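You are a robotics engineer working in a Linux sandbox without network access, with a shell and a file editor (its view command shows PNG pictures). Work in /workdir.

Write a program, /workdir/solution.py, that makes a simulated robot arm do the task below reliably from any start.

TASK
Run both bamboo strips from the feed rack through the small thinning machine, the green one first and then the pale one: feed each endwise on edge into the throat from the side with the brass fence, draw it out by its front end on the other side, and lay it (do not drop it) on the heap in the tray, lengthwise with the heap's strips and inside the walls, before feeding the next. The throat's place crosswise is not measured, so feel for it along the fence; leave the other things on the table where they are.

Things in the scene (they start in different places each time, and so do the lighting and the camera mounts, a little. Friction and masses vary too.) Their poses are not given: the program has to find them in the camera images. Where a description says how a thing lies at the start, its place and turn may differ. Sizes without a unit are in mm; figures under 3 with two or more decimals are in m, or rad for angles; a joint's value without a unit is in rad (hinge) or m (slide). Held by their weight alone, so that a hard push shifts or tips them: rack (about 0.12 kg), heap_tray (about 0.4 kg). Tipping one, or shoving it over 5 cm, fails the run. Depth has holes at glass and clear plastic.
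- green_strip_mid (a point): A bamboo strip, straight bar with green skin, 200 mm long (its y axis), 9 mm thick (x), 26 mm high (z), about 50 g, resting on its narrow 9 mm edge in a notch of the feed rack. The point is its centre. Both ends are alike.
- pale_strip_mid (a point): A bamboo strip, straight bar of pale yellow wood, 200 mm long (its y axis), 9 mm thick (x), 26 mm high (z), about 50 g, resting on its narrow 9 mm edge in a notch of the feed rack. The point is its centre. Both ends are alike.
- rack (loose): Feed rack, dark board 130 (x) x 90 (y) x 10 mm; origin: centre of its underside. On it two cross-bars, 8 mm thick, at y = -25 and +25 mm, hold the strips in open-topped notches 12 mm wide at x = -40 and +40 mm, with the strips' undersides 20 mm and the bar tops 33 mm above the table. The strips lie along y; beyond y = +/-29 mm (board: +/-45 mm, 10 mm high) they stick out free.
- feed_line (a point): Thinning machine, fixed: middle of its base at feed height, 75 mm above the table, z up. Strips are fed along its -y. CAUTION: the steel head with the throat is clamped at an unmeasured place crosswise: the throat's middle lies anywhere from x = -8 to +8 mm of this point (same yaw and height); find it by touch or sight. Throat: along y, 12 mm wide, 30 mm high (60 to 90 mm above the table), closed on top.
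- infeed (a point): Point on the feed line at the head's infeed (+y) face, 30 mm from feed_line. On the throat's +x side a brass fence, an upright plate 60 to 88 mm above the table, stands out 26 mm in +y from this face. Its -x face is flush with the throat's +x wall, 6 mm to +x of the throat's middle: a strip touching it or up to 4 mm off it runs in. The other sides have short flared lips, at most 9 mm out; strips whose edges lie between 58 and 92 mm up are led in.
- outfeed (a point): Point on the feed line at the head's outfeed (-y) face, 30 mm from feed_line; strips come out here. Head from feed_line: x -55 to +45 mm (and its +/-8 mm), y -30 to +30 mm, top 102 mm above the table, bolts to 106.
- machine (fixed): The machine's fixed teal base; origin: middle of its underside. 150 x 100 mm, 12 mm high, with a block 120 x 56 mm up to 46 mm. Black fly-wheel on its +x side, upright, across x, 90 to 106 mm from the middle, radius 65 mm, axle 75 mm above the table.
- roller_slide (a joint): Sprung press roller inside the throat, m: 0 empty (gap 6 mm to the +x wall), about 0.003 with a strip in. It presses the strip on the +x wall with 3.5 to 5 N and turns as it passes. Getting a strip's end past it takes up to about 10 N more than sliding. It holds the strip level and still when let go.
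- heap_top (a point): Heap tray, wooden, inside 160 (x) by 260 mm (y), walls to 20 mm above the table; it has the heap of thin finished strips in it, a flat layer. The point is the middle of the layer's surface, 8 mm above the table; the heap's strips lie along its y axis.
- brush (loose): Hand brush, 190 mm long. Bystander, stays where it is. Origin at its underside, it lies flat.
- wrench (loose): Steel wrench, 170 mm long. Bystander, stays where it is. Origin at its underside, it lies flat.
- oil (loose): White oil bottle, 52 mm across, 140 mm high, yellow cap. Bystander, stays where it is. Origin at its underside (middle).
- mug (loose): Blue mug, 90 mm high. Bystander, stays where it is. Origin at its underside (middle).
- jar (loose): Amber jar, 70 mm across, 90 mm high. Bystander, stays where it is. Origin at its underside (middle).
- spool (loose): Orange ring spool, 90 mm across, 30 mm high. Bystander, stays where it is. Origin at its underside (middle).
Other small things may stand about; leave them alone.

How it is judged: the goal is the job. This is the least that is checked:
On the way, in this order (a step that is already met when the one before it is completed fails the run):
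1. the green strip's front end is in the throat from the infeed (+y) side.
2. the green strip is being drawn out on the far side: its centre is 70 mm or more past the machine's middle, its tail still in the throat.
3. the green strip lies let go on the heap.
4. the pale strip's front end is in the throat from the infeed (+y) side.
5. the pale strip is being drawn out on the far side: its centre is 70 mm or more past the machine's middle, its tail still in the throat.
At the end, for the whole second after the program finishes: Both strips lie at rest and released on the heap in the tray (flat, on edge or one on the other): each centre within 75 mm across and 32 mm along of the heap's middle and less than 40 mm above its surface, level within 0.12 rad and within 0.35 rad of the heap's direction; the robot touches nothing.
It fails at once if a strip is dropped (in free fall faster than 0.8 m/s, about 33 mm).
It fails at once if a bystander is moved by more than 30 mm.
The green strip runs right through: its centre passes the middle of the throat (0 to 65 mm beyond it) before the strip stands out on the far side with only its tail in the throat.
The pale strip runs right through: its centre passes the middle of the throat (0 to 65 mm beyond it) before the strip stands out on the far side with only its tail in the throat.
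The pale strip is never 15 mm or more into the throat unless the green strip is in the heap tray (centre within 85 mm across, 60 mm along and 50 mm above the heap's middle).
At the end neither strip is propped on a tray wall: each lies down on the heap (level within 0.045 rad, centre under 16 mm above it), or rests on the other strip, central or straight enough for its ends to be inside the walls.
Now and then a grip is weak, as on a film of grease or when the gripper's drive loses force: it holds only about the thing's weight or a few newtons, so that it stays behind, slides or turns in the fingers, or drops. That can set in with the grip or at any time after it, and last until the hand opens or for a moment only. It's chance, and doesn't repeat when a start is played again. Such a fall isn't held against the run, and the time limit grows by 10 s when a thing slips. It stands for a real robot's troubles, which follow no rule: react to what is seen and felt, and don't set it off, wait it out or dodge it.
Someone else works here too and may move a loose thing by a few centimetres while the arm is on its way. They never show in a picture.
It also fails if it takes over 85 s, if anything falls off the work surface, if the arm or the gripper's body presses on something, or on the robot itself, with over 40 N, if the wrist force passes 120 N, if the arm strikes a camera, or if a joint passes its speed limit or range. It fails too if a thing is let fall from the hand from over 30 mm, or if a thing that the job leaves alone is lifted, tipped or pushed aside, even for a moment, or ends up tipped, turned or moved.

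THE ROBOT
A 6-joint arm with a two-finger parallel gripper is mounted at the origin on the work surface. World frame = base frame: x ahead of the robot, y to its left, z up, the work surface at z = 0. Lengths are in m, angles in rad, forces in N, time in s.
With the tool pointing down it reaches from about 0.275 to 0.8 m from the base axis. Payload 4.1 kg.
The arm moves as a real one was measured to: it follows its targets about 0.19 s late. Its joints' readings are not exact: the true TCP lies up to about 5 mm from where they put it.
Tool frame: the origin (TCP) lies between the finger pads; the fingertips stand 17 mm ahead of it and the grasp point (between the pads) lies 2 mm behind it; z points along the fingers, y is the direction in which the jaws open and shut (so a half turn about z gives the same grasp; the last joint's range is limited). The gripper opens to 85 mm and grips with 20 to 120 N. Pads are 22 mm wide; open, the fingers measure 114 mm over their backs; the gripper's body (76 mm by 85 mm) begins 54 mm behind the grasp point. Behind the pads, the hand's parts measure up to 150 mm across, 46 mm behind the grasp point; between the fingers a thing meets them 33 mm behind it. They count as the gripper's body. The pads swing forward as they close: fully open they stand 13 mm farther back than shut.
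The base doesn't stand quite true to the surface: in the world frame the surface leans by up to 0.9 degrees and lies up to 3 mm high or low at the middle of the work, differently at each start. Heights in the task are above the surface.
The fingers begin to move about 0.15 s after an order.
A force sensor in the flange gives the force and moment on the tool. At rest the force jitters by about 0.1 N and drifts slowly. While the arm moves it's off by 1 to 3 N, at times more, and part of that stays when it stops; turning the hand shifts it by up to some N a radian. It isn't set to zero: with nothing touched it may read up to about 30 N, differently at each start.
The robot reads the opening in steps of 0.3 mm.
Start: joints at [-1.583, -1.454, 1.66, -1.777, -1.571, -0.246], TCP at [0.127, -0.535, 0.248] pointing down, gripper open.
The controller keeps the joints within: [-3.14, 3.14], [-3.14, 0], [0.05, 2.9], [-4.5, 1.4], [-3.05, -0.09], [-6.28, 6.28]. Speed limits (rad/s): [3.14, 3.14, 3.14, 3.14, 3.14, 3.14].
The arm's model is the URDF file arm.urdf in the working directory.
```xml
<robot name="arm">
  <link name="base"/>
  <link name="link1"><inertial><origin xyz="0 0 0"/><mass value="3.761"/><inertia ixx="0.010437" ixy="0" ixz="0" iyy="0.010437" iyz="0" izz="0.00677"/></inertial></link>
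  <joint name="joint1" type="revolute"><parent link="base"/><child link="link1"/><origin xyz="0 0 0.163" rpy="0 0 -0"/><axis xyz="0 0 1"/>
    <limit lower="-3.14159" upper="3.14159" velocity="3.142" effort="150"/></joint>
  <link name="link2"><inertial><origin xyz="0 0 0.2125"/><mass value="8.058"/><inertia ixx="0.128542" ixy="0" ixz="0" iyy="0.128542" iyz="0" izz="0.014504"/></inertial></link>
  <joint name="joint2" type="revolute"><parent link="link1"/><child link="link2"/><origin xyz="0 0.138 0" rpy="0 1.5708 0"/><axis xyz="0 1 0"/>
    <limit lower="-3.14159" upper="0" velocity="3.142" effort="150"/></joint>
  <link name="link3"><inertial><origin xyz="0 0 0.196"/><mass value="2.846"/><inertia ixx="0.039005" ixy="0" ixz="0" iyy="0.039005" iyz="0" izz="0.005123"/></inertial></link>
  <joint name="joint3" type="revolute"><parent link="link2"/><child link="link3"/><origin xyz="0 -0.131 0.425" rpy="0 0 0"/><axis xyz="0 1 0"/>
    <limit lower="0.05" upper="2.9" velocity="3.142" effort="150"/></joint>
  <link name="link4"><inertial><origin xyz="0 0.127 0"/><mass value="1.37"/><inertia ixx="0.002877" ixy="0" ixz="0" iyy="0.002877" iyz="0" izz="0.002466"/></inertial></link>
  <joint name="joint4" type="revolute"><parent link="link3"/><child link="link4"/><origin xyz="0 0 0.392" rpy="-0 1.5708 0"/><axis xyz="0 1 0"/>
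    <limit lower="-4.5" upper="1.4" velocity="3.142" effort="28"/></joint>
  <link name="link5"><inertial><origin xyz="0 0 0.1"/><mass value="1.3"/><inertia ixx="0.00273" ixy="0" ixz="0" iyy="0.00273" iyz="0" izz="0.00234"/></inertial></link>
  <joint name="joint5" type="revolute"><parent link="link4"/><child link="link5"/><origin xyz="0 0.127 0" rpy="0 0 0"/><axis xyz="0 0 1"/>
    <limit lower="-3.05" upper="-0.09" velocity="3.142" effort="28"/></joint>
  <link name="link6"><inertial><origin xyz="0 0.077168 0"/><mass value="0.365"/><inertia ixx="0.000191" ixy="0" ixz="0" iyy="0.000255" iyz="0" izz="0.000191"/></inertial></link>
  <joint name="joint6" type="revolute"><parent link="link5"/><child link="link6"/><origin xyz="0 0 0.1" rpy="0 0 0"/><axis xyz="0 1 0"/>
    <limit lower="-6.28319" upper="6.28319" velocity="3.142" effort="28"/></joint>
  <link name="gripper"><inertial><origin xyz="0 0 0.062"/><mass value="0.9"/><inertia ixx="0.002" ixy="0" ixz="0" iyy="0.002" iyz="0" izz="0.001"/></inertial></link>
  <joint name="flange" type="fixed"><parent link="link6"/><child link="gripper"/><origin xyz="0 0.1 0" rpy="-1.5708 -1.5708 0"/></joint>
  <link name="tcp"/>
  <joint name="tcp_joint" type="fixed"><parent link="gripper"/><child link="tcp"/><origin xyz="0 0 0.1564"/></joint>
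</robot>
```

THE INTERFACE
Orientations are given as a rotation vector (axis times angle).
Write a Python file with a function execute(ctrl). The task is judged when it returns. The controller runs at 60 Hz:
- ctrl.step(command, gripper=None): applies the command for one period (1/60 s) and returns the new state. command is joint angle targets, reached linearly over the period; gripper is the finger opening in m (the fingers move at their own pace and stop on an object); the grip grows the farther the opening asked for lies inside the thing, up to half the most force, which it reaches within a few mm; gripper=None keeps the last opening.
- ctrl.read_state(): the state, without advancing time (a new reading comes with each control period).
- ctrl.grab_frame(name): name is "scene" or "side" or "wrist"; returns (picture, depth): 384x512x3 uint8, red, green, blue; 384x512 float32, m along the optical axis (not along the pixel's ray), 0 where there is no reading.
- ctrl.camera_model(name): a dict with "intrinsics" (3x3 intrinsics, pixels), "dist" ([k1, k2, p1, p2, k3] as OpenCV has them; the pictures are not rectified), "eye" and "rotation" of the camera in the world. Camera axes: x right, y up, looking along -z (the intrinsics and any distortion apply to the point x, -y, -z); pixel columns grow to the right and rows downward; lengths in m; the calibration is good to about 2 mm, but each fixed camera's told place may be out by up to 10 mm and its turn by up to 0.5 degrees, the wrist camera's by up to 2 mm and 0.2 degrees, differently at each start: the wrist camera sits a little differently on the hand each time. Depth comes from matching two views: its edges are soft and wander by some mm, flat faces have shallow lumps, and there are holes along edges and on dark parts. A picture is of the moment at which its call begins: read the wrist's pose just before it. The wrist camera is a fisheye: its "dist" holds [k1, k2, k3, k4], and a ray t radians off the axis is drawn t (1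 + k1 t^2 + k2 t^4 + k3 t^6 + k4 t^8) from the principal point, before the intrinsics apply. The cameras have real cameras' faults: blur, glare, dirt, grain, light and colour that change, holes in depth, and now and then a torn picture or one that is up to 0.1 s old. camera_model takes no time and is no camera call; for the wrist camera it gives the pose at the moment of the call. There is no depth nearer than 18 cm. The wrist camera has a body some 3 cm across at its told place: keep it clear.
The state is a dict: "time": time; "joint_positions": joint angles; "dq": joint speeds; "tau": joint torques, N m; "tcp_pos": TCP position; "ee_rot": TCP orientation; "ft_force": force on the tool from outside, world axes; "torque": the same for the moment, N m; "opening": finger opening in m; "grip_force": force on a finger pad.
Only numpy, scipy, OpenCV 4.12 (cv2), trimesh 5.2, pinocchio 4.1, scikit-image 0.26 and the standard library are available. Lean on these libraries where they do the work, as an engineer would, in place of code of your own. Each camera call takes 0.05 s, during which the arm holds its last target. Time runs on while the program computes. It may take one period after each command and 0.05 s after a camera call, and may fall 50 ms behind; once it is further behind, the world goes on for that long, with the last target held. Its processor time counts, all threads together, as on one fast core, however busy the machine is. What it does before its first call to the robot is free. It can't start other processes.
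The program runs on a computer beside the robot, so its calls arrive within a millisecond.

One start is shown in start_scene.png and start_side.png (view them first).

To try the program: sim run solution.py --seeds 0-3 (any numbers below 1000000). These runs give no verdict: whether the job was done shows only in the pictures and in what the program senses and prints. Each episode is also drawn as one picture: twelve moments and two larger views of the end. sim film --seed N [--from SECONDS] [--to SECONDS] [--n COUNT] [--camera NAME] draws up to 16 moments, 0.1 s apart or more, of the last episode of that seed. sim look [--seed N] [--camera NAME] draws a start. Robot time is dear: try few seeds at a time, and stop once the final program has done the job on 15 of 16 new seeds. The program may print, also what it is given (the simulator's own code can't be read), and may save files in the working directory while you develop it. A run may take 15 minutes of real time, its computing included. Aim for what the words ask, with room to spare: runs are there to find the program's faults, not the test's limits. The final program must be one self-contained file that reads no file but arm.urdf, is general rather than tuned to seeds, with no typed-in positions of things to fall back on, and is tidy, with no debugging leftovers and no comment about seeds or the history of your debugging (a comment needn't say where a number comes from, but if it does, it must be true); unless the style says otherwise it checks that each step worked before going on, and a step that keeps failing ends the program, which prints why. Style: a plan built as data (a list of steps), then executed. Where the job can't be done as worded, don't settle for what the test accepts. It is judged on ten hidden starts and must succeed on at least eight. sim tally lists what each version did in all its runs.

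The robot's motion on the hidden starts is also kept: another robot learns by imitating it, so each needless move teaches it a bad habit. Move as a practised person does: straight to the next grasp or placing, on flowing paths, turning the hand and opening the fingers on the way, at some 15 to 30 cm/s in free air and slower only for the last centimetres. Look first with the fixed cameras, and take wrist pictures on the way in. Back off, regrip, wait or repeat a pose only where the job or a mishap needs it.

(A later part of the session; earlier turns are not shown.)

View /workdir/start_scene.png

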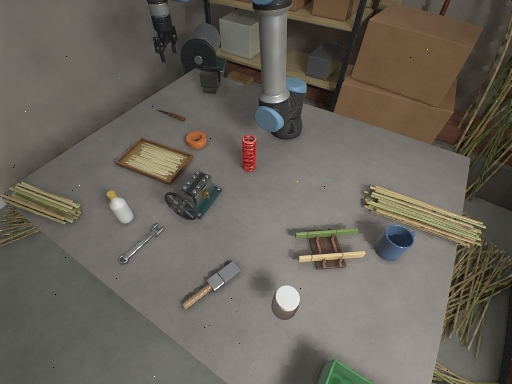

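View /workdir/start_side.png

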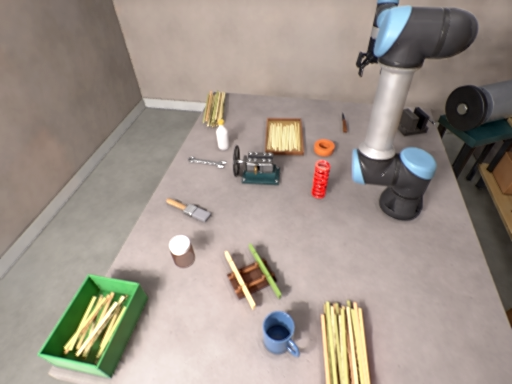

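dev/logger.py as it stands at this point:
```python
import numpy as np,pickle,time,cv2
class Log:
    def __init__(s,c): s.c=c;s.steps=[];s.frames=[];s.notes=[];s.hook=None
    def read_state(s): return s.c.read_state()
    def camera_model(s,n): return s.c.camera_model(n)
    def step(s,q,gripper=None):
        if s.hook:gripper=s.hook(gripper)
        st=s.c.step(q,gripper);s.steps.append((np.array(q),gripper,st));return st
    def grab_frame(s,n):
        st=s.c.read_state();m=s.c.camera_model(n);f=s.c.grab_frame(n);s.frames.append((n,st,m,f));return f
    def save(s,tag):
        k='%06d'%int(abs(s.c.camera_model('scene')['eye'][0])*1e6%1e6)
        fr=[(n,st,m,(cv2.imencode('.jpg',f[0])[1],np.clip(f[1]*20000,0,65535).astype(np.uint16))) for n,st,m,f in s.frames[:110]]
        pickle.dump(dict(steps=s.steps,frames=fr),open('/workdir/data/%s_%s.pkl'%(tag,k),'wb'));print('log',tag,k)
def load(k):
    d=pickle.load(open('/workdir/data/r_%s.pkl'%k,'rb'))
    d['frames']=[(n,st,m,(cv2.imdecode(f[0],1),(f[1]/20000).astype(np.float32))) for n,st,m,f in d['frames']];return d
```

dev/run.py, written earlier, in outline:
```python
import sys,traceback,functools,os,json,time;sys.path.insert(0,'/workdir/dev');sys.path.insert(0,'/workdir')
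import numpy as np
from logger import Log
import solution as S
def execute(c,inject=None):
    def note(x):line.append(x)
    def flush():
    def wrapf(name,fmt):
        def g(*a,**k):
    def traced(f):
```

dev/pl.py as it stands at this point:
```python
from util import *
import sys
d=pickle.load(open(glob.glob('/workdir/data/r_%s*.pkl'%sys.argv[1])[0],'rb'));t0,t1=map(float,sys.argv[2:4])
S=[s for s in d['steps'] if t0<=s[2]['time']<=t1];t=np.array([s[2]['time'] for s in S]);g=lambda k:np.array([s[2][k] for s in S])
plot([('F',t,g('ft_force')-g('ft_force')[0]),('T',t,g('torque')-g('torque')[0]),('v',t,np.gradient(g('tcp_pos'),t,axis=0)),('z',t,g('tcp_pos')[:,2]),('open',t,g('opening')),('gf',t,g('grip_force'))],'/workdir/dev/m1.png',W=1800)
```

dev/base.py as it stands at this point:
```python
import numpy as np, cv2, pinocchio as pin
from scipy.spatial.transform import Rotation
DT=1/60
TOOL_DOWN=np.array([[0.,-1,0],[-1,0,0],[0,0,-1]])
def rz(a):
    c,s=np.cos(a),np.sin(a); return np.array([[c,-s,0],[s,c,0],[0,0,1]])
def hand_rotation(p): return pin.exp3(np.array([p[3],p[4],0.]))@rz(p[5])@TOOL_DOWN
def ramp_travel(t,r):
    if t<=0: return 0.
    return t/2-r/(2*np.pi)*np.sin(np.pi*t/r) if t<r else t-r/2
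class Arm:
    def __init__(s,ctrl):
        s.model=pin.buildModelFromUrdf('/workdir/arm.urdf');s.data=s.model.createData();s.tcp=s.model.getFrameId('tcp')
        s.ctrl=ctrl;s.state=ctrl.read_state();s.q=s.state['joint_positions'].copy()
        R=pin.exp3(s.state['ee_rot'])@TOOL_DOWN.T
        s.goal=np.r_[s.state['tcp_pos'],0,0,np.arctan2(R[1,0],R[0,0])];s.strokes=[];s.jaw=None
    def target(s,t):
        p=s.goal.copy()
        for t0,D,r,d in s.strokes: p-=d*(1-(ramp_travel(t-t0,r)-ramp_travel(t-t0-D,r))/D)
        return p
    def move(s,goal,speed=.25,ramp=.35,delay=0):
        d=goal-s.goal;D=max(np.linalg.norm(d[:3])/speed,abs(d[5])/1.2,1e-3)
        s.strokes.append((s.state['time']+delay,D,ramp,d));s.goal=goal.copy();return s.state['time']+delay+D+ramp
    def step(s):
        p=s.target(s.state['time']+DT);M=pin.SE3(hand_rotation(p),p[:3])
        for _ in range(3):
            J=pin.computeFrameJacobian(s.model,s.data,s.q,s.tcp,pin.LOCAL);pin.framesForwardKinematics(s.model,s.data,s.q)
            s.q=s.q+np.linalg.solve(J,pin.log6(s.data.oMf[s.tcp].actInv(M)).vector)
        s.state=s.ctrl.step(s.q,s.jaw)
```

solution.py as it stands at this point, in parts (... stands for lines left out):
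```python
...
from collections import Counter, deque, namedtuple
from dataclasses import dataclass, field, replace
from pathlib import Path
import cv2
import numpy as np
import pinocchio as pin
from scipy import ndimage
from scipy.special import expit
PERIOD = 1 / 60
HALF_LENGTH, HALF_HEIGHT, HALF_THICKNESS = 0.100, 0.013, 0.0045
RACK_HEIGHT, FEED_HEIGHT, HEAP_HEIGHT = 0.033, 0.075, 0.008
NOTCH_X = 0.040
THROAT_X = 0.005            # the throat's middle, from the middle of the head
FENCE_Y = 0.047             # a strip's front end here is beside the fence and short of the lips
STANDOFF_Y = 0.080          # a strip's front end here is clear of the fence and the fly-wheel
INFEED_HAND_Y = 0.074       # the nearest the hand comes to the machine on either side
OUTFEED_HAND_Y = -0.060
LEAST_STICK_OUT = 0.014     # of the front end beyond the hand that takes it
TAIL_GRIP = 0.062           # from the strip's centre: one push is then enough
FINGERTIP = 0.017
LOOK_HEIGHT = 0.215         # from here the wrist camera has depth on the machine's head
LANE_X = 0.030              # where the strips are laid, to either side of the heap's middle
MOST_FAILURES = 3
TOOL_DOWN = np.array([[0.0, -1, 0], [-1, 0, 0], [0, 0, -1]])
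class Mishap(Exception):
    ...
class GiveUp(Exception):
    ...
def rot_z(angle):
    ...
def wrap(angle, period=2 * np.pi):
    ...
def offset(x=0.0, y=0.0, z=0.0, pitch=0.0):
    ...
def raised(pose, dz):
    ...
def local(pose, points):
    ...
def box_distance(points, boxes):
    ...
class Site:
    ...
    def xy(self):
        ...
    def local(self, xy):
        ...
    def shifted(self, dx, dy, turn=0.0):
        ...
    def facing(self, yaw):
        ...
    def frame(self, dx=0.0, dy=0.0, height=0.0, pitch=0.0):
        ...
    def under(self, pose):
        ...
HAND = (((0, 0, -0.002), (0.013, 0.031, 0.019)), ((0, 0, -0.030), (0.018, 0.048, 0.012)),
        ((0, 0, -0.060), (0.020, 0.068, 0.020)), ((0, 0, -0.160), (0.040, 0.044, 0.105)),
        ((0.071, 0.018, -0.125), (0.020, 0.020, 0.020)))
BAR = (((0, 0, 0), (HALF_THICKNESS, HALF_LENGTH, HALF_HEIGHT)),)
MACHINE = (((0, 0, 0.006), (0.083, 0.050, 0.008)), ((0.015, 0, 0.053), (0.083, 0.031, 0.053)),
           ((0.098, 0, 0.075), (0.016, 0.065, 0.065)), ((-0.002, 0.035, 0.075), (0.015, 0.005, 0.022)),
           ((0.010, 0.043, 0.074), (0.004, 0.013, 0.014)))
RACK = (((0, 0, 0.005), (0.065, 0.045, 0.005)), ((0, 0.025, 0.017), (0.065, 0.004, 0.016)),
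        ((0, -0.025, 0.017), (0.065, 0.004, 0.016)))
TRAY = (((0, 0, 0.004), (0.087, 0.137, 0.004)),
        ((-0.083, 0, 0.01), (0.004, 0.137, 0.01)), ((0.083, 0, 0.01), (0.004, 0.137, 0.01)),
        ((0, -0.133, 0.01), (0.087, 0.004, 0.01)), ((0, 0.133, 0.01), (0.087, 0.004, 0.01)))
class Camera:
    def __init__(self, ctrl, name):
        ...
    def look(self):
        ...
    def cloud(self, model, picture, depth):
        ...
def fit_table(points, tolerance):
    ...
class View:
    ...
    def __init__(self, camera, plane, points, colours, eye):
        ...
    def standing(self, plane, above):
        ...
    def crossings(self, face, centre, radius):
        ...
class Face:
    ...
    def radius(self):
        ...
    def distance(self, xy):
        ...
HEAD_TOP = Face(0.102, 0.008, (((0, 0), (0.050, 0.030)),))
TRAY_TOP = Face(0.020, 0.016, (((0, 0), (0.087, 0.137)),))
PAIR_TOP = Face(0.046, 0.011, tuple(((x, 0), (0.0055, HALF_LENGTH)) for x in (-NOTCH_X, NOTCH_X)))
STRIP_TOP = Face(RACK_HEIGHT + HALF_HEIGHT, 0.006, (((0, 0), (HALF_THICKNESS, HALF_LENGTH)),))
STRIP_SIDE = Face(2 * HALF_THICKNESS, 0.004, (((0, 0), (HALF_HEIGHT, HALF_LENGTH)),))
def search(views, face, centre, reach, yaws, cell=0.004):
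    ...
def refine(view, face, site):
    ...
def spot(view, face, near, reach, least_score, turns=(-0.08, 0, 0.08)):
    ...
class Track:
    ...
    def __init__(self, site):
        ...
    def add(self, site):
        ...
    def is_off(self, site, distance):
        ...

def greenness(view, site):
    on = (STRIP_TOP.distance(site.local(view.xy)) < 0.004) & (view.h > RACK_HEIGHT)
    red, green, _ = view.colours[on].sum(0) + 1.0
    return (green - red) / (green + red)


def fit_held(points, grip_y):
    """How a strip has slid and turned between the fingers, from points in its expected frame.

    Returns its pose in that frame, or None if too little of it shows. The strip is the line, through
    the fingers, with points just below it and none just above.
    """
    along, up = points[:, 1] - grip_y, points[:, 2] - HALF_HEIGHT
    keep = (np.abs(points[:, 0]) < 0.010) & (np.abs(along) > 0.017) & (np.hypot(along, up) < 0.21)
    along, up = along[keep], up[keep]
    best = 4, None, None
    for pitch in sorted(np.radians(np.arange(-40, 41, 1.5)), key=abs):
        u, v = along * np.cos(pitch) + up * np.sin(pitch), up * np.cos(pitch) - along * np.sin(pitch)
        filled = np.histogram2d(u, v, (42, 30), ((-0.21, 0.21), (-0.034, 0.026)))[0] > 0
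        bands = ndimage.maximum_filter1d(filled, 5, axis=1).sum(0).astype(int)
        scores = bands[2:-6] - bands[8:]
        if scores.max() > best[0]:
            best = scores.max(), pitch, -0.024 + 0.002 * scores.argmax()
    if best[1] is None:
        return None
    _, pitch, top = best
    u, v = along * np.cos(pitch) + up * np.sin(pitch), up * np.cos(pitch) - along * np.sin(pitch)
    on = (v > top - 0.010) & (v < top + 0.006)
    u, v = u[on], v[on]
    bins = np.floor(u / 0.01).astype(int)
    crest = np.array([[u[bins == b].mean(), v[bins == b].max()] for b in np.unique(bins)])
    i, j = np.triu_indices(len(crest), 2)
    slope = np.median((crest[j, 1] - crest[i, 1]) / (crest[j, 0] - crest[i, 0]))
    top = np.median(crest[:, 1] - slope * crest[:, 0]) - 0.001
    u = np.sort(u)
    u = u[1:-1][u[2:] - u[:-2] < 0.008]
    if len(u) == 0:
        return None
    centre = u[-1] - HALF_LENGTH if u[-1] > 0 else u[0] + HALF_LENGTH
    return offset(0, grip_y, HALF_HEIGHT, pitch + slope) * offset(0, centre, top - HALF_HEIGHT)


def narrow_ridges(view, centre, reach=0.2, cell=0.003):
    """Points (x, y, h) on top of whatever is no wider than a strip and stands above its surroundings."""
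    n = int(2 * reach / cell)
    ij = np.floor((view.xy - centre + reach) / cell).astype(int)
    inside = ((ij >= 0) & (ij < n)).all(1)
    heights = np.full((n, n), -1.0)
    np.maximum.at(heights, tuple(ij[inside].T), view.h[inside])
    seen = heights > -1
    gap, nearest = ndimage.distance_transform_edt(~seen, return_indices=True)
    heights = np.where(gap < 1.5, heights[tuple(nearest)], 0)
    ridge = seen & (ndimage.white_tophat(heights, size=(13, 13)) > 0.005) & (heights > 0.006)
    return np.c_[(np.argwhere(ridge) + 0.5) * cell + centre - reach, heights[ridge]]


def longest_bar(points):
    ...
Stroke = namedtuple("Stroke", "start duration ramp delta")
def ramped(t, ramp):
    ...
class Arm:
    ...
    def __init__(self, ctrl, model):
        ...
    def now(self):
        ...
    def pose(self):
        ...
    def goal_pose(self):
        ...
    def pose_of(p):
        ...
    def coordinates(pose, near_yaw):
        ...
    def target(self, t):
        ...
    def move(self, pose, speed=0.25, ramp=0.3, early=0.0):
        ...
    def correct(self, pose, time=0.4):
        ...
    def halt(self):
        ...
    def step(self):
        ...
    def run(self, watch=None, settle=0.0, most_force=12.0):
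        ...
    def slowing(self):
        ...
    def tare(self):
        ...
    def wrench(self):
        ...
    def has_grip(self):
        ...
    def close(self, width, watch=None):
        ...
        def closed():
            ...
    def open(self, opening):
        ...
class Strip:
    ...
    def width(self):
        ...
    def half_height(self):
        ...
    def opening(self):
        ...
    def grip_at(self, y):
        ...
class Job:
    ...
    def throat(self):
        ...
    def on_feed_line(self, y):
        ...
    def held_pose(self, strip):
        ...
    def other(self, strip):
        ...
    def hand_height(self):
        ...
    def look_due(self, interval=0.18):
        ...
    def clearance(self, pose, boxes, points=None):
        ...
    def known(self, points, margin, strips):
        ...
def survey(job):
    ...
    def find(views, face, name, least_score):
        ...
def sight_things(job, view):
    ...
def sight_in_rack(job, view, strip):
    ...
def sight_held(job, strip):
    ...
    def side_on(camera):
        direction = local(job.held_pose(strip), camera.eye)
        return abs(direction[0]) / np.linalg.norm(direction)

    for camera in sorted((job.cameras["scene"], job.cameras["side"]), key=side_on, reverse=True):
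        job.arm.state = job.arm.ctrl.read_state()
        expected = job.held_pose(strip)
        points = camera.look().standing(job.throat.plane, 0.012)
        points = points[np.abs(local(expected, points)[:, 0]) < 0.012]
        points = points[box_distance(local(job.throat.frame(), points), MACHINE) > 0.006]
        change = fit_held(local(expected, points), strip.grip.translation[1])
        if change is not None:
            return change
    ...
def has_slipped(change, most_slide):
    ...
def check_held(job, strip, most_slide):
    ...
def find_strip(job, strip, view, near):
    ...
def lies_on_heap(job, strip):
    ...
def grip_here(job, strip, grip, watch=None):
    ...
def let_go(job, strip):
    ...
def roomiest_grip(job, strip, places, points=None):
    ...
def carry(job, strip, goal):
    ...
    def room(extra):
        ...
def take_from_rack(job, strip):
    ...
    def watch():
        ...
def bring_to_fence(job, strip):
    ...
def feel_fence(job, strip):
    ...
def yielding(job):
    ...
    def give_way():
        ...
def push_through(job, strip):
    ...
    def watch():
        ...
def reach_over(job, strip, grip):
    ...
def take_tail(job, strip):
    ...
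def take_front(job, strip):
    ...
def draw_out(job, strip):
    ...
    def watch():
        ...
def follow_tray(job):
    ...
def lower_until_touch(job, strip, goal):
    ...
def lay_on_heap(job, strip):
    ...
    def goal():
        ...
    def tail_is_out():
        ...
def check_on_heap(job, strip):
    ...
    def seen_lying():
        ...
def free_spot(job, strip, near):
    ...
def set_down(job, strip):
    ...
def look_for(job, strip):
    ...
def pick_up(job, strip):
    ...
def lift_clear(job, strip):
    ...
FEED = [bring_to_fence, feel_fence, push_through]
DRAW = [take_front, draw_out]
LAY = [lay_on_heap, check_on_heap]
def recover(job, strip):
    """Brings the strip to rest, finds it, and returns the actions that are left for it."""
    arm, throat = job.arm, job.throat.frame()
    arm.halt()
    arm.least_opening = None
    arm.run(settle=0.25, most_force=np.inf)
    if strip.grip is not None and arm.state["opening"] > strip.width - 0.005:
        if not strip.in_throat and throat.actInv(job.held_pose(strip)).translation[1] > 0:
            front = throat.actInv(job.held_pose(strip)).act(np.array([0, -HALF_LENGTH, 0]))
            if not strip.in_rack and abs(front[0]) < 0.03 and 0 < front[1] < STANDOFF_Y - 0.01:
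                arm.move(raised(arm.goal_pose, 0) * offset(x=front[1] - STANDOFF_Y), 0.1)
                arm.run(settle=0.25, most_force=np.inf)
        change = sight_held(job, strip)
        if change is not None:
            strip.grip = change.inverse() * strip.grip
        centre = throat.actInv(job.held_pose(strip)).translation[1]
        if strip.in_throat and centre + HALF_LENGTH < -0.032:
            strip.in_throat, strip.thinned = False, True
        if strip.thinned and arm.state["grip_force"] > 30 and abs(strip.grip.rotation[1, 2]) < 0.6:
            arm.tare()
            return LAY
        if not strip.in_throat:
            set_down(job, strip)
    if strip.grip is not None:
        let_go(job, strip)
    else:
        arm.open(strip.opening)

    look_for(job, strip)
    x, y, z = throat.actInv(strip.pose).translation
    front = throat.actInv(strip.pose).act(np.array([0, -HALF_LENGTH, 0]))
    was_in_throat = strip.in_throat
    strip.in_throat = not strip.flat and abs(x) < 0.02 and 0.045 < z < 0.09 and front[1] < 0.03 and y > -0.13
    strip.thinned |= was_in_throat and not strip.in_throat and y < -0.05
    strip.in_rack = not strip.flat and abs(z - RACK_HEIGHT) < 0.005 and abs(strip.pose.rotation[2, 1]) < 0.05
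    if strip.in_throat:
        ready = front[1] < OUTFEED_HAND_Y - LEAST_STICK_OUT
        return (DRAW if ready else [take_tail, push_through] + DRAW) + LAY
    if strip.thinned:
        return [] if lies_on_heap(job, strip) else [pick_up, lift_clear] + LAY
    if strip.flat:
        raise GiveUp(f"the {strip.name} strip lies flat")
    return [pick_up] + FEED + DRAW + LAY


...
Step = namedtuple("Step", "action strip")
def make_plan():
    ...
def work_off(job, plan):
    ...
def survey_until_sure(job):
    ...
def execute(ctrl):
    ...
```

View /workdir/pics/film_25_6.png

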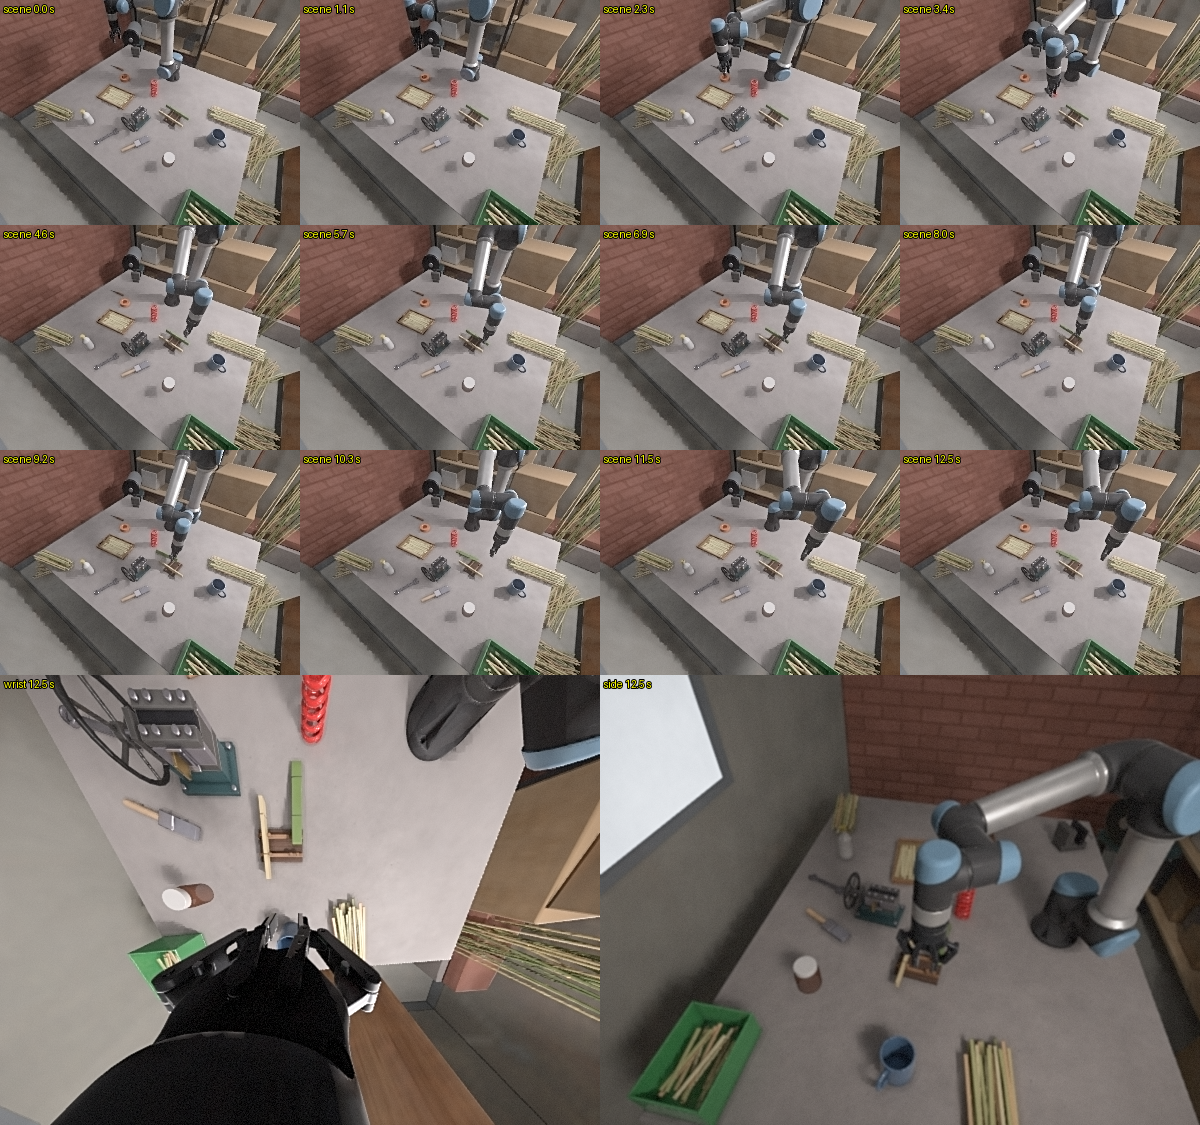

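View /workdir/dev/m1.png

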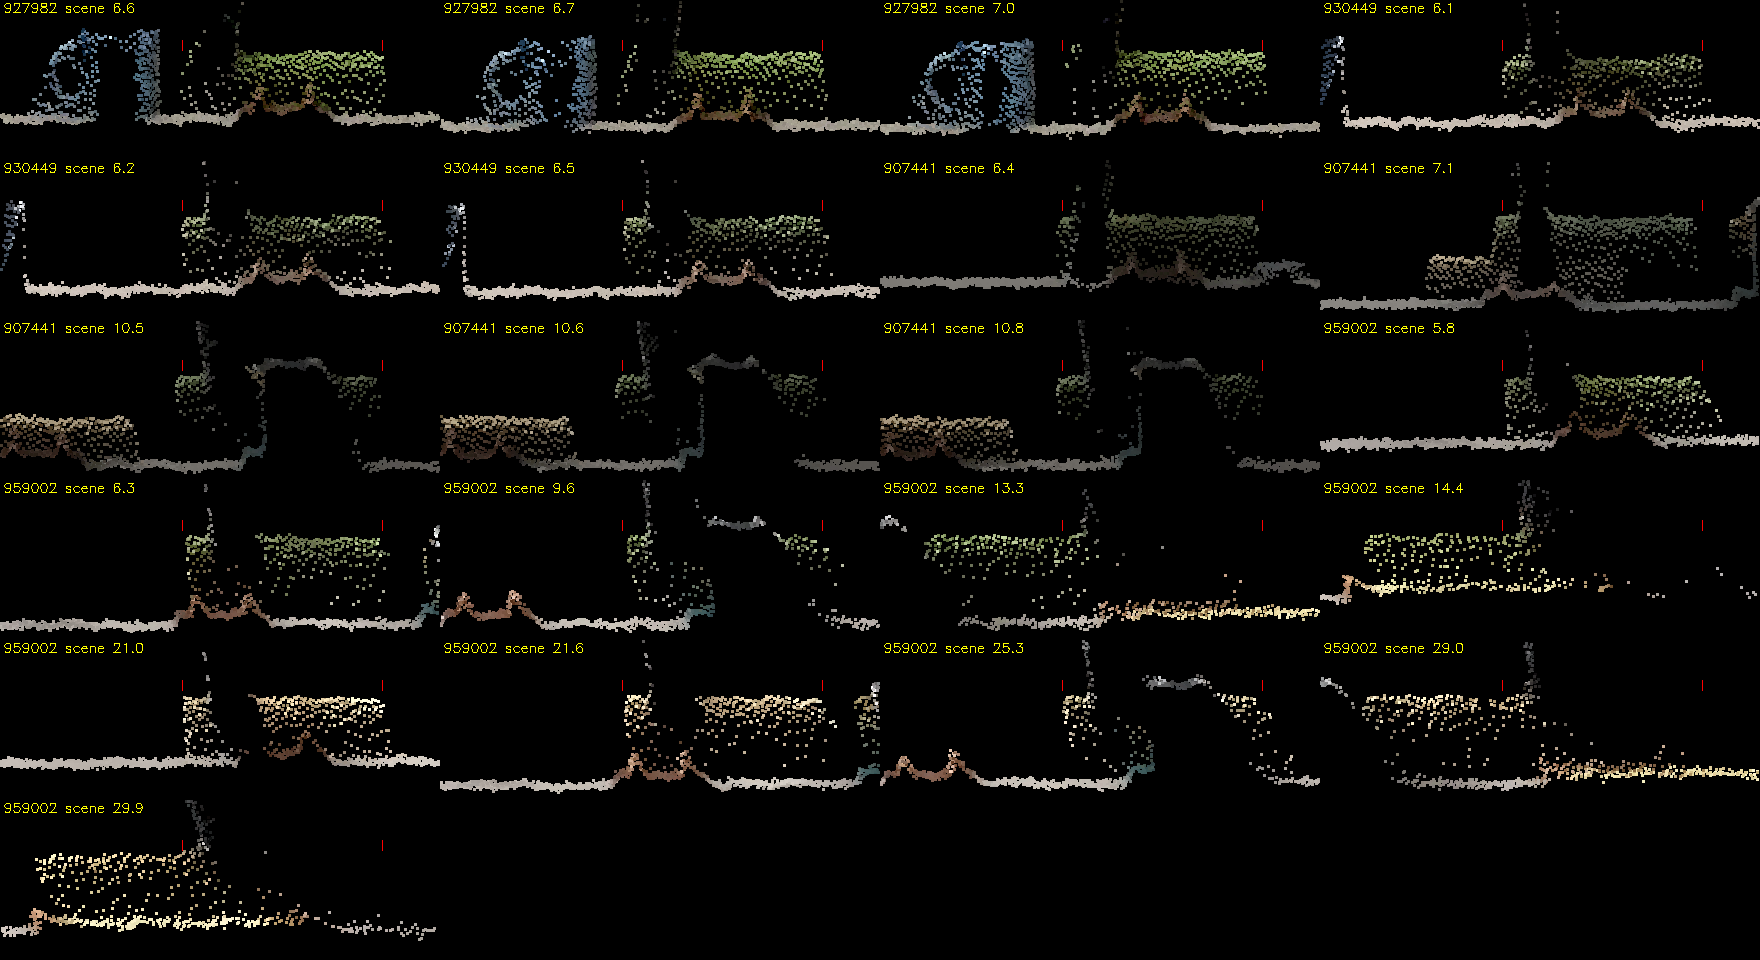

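```bash
cd /workdir; python - <<'E'
s=open('solution.py').read()
def rep(a,b):
    global s
    assert s.count(a)==1,a
    s=s.replace(a,b)
def between(a,b,new):
    global s
    i=s.index(a);j=s.index(b,i);s=s[:i]+new+s[j:]
between("def fit_held(","def narrow_ridges",'''def fit_held(points, eye, other_things, grip_y):
    """How a strip has slid and turned between the fingers, from a picture's points in its expected frame.

    Returns its pose in that frame, or None if too little of it shows. Of the rays that cross the
    plane of the jaws, the strip's outline holds as many as can be that end there, and as few that pass.
    """
    rays = points - eye
    crossing = eye - rays * (eye[0] / rays[:, 0])[:, None]
    beyond = -points[:, 0] * np.sign(eye[0])
    ends = (np.abs(beyond) < 0.011) & ~other_things
    counts = ends | (beyond > 0.011)
    along, up = crossing[counts, 1] - grip_y, crossing[counts, 2]
    votes = np.where(ends[counts], 1.0, -1.0)
    cell = 0.002
    swell = HALF_THICKNESS * np.abs(eye[1:] / eye[0]) - 0.002
    length, height = np.rint((np.array([HALF_LENGTH, HALF_HEIGHT]) + swell) / cell).astype(int)
    slides, drops = np.arange(-45, 46), np.arange(-10, 8)
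    centres = slides * cell
    prior = 150 * np.abs(centres + grip_y)[:, None] + 150 * np.abs(drops * cell)
    rows, columns = length + 46, height + 11
    best = 25, None
    for pitch in np.radians(np.arange(-45, 45.1, 1.5)):
        i = np.rint((along * np.cos(pitch) + up * np.sin(pitch)) / cell).astype(int) + rows
        j = np.rint((up * np.cos(pitch) - along * np.sin(pitch)) / cell).astype(int) + columns
        inside = (i >= 0) & (i <= 2 * rows) & (j >= 0) & (j <= 2 * columns)
        grid = np.bincount(i[inside] * (2 * columns + 1) + j[inside], votes[inside], (2 * rows + 1) * (2 * columns + 1))
        sums = cv2.boxFilter(grid.reshape(2 * rows + 1, -1), -1, (2 * height + 1, 2 * length + 1), normalize=False)
        scores = sums[np.ix_(slides + rows, drops + columns)] - prior - 40 * abs(pitch)
        if scores.max() > best[0]:
            i, j = np.unravel_index(scores.argmax(), scores.shape)
            best = scores.max(), offset(0, grip_y, 0, pitch) * offset(0, centres[i], drops[j] * cell)
    return best[1]


''')
between("        points = camera.look().standing(job.throat.plane, 0.012)","        if change is not None:\n            return change",'''        view = camera.look()
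        points = view.standing(job.throat.plane, -0.01)
        points = points[np.abs(points[:, :2] - expected.translation[:2]).max(1) < 0.25]
        in_frame = local(expected, points)
        others = np.abs(in_frame[:, 0]) < 0.012
        others[others] = (job.known(points[others], 0.005, [job.other(strip)])
                          | (local(job.throat.frame(), points[others])[:, 2] < 0.008))
        eye = job.throat.frame().act(np.r_[job.throat.local(view.eye), view.eye_h])
        change = fit_held(in_frame, local(expected, eye), others, strip.grip.translation[1])
''')
open('solution.py','w').write(s)
E
cat > dev/replay.py <<'E'
import sys;sys.path.insert(0,'/workdir');sys.path.insert(0,'/workdir/dev')
import solution as S,numpy as np,time,pinocchio as pin
from logger import load
from run import fp,f3
class C:
    def camera_model(s,n):return s.m[n]
    def grab_frame(s,n):return s.f[n]
    def read_state(s):return s.st
    def set(s,fr):n,s.st,s.m[n],s.f[n]=fr
def setup(k):
    d=load(k);F=d['frames'];c=C();c.m={};c.f={}
    for f in F[2::-1]:c.set(f)
    j=S.Job(S.Arm(c,pin.buildModelFromUrdf('/workdir/arm.urdf')),{n:S.Camera(c,n) for n in('scene','side','wrist')});S.survey(j)
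    print(k,'survey',f3(j.head.site),f3(j.rack.site),f3(j.tray.site))
    for f in F[2:]:
        if f[1]['grip_force']>10:break
        c.set(f);S.sight_things(j,j.cameras['wrist'].look())
    print('   wrist',f3(j.head.site),f3(j.tray.site),j.cameras['scene'].correction.round(4))
    return j,c,F
if __name__=='__main__':
  for k in sys.argv[1:]:
    j,c,F=setup(k);j.cameras['side']=j.cameras['scene'];st=j.strips['green']
    for f in F[2:]:
        if f[0]=='scene' and f[1]['grip_force']>10:
            if f[1]['time']>17:j.strips['green'].pose=S.offset();st=j.strips['pale']
            c.set(f);j.arm.state=f[1];st.grip=st.grip_at(.062 if j.throat.local(f[1]['tcp_pos'][:2])[1]>0 else -.072)
            t=time.time();r=S.sight_held(j,st);print('  %.1f %s %.0fms'%(f[1]['time'],fp(r),(time.time()-t)*1e3))
E
OMP_NUM_THREADS=1 python dev/replay.py 927982 930449 907441 959002
```

```text
927982 survey (630.8 4.3 0.2) (475.1 375.4 9.3) (529.3 -279.0 4.3)
   wrist (630.6 3.0 -1.2) (530.7 -280.0 4.5) [-0.0002 -0.0013]
  6.6 [ 0.  -4.3 -4.5] p-3.0 y-0.0 32ms
  6.7 [ 0.  -4.2 -2.5] p-3.0 y-0.0 31ms
  7.0 [ 0.  -6.  -0.2] p-1.5 y-0.0 32ms
930449 survey (577.4 43.9 -4.9) (421.4 236.0 -4.6) (507.8 -263.1 7.1)
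   wrist (574.4 41.0 -5.8) (507.4 -266.8 6.3) [-0.0029 -0.003 ]
  6.1 [ 0.  -3.9 -3.7] p1.5 y-0.0 30ms
  6.2 [ 0. -2.  0.] p0.0 y-0.0 30ms
  6.5 [ 0.  -4.  -1.7] p1.5 y-0.0 31ms
907441 survey (578.3 42.3 6.4) (591.8 298.9 8.1) (505.9 -355.0 -11.2)
   wrist (589.4 35.6 7.4) (521.6 -365.8 -10.2) [ 0.011  -0.0067]
  6.4 [ 0.  -4.2 -6.3] p-1.5 y-0.0 33ms
  7.1 [  0.   -0.3 -12.4] p-1.5 y-0.0 32ms
  10.5 [ 0.  -2.1 -2.3] p-1.5 y-0.0 30ms
  10.6 [ 0. -4. -2.] p0.0 y-0.0 31ms
  10.8 [ 0. -4.  0.] p0.0 y-0.0 30ms
959002 survey (451.1 0.2 -4.6) (498.9 238.4 -10.6) (477.2 -394.5 -10.7)
   wrist (443.1 -2.6 -3.1) (477.2 -394.5 -10.7) [-0.0079 -0.0028]
  5.8 [ 0. -6. -8.] p0.0 y-0.0 32ms
  6.3 [ 0.  -8.1 -4.2] p-1.5 y-0.0 31ms
  9.6 [ 0. -4. -4.] p0.0 y-0.0 29ms
  13.3 [ 0.  -4.  -1.8] p-1.5 y-0.0 28ms
  14.4 [ 0. -2. -6.] p0.0 y-0.0 31ms
  21.0 [ 0.  -6.2 -6.2] p-1.5 y-0.0 36ms
  21.6 [ 0. -6. -4.] p0.0 y-0.0 34ms
  25.3 [ 0.  -2.1 -2.3] p-1.5 y-0.0 31ms
  29.0 [ 0.   0.1 -4.1] p1.5 y-0.0 30ms
  29.9 [0. 0. 0.] p0.0 y-0.0 32ms
```

```bash
cd /workdir; sed -i 's|eye\[0\]) - 0.002|eye[0]) - 0.004|' solution.py; OMP_NUM_THREADS=1 python dev/replay.py 927982 930449 907441 959002 | grep -v surv | awk '{printf "%s;", $0}'; cat > dev/t3.py <<'E'
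from replay import *
import cv2
out=[]
for k,near in(('927982',(.44,.33)),('930449',(.37,.15)),('907441',(.59,.06)),('959002',None)):
    j,c,F=setup(k)
    for f in F[2:]:
        if f[0]=='scene':
            c.set(f);v=j.cameras['scene'].look();s,sc=S.search([v],S.TRAY_TOP,j.tray.site.xy,.07,j.tray.site.yaw+np.radians(np.arange(-12,13,6)));print('   tray %.1f'%f[1]['time'],round(sc,2),f3(S.refine(v,S.TRAY_TOP,s)))
        if near and f[0]=='wrist' and f[1]['time']>10:
            c.set(f);v=j.cameras['wrist'].look();t=time.time();st=j.strips['green'];r=S.find_strip(j,st,v,np.array(near));print('  find',round(f[1]['time'],1),r,st.flat,fp(st.pose),round(time.time()-t,3))
            out.append(cv2.resize(f[3][0][60:260,130:360,::-1],None,fx=2,fy=2))
out+=[out[0]*0]*(-len(out)%4)
cv2.imwrite('/workdir/dev/m1.png',np.vstack([np.hstack(out[i:i+4]) for i in range(0,len(out),4)]))
E
cd dev; OMP_NUM_THREADS=1 python t3.py
```

View /workdir/dev/m1.png

```text
   wrist (630.6 3.0 -1.2) (530.7 -280.0 4.5) [-0.0002 -0.0013];  6.6 [ 0.  -6.3 -4.4] p-3.0 y-0.0 35ms;  6.7 [ 0.  -6.1 -2.2] p-1.5 y-0.0 35ms;  7.0 [ 0.  -6.1 -2.2] p-1.5 y-0.0 34ms;   wrist (574.4 41.0 -5.8) (507.4 -266.8 6.3) [-0.0029 -0.003 ];  6.1 [ 0. -4. -2.] p0.0 y-0.0 31ms;  6.2 [ 0. -4. -2.] p0.0 y-0.0 31ms;  6.5 [ 0. -6. -2.] p0.0 y-0.0 31ms;   wrist (589.4 35.6 7.4) (521.6 -365.8 -10.2) [ 0.011  -0.0067];  6.4 [ 0.  -2.1 -4.3] p-1.5 y-0.0 38ms;  7.1 [  0.    1.7 -12.4] p-1.5 y-0.0 38ms;  10.5 [ 0.  -2.2 -2.6] p-3.0 y-0.0 33ms;  10.6 [ 0.  -4.1 -2.3] p-1.5 y-0.0 36ms;  10.8 [ 0. -4. -2.] p0.0 y-0.0 34ms;   wrist (443.1 -2.6 -3.1) (477.2 -394.5 -10.7) [-0.0079 -0.0028];  5.8 [ 0.  -6.2 -6.2] p-1.5 y-0.0 29ms;  6.3 [ 0.  -6.1 -4.2] p-1.5 y-0.0 28ms;  9.6 [ 0. -6. -2.] p0.0 y-0.0 27ms;  13.3 [ 0. -2. -4.] p0.0 y-0.0 27ms;  14.4 [ 0.  0. -6.] p0.0 y-0.0 27ms;  21.0 [ 0.  -4.1 -4.3] p-1.5 y-0.0 32ms;  21.6 [ 0.  -6.1 -2.2] p-1.5 y-0.0 31ms;  25.3 [ 0. -4. -4.] p0.0 y-0.0 26ms;  29.0 [ 0.  2. -4.] p0.0 y-0.0 27ms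;  29.9 [ 0.   6.1 -2. ] p1.5 y-0.0 25ms;927982 survey (630.8 4.3 0.2) (475.1 375.4 9.3) (529.3 -279.0 4.3)
   wrist (630.6 3.0 -1.2) (530.7 -280.0 4.5) [-0.0002 -0.0013]
   tray 6.6 0.52 (529.2 -279.9 4.7)
   tray 6.7 0.5 (530.1 -281.8 5.1)
   tray 7.0 0.53 (529.0 -280.9 4.7)
  find 10.4 True True [439.5 307.1  31.3] p15.1 y7.3 0.033
  find 10.7 True True [439.5 306.8  31.4] p15.2 y7.3 0.033
930449 survey (577.4 43.9 -4.9) (421.4 236.0 -4.6) (507.8 -263.1 7.1)
   wrist (574.4 41.0 -5.8) (507.4 -266.8 6.3) [-0.0029 -0.003 ]
   tray 6.1 0.49 (505.2 -267.1 6.4)
   tray 6.2 0.5 (505.0 -266.8 6.4)
   tray 6.5 0.48 (505.1 -266.7 6.7)
  find 10.9 True True [363.9 144.7  29.3] p11.7 y-5.2 0.03
  find 11.2 True True [363.8 144.5  29.2] p11.7 y-5.1 0.031
907441 survey (578.3 42.3 6.4) (591.8 298.9 8.1) (505.9 -355.0 -11.2)
   wrist (589.4 35.6 7.4) (521.6 -365.8 -10.2) [ 0.011  -0.0067]
   tray 6.4 0.51 (516.4 -365.2 -10.6)
   tray 7.1 0.47 (516.7 -362.9 -11.1)
   tray 10.5 0.5 (516.7 -363.5 -10.9)
   tray 10.6 0.49 (516.9 -363.5 -11.1)
   tray 10.8 0.48 (517.0 -365.4 -11.2)
  find 12.9 True False [598.7  46.5  77.5] p1.0 y7.7 0.027
  find 14.0 False False [598.7  46.5  77.5] p1.0 y7.7 0.011
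  find 15.3 True False [595.8  48.7  77.6] p0.8 y7.6 0.028
  find 15.6 True False [596.5  48.2  77.6] p0.7 y7.4 0.028
959002 survey (451.1 0.2 -4.6) (498.9 238.4 -10.6) (477.2 -394.5 -10.7)
   wrist (443.1 -2.6 -3.1) (477.2 -394.5 -10.7) [-0.0079 -0.0028]
   tray 5.8 0.4 (468.9 -397.6 -10.8)
   tray 6.3 0.4 (469.6 -395.9 -10.7)
   tray 9.6 0.38 (470.4 -394.8 -11.0)
   tray 13.3 0.41 (477.1 -384.1 -10.5)
   tray 14.4 0.42 (478.8 -383.1 -10.9)
   tray 21.0 0.41 (478.4 -384.5 -10.7)
   tray 21.6 0.39 (479.0 -385.2 -11.0)
   tray 25.3 0.44 (477.7 -384.6 -11.4)
   tray 29.0 0.38 (476.3 -385.9 -9.8)
   tray 29.9 0.39 (479.1 -382.8 -11.2)
```

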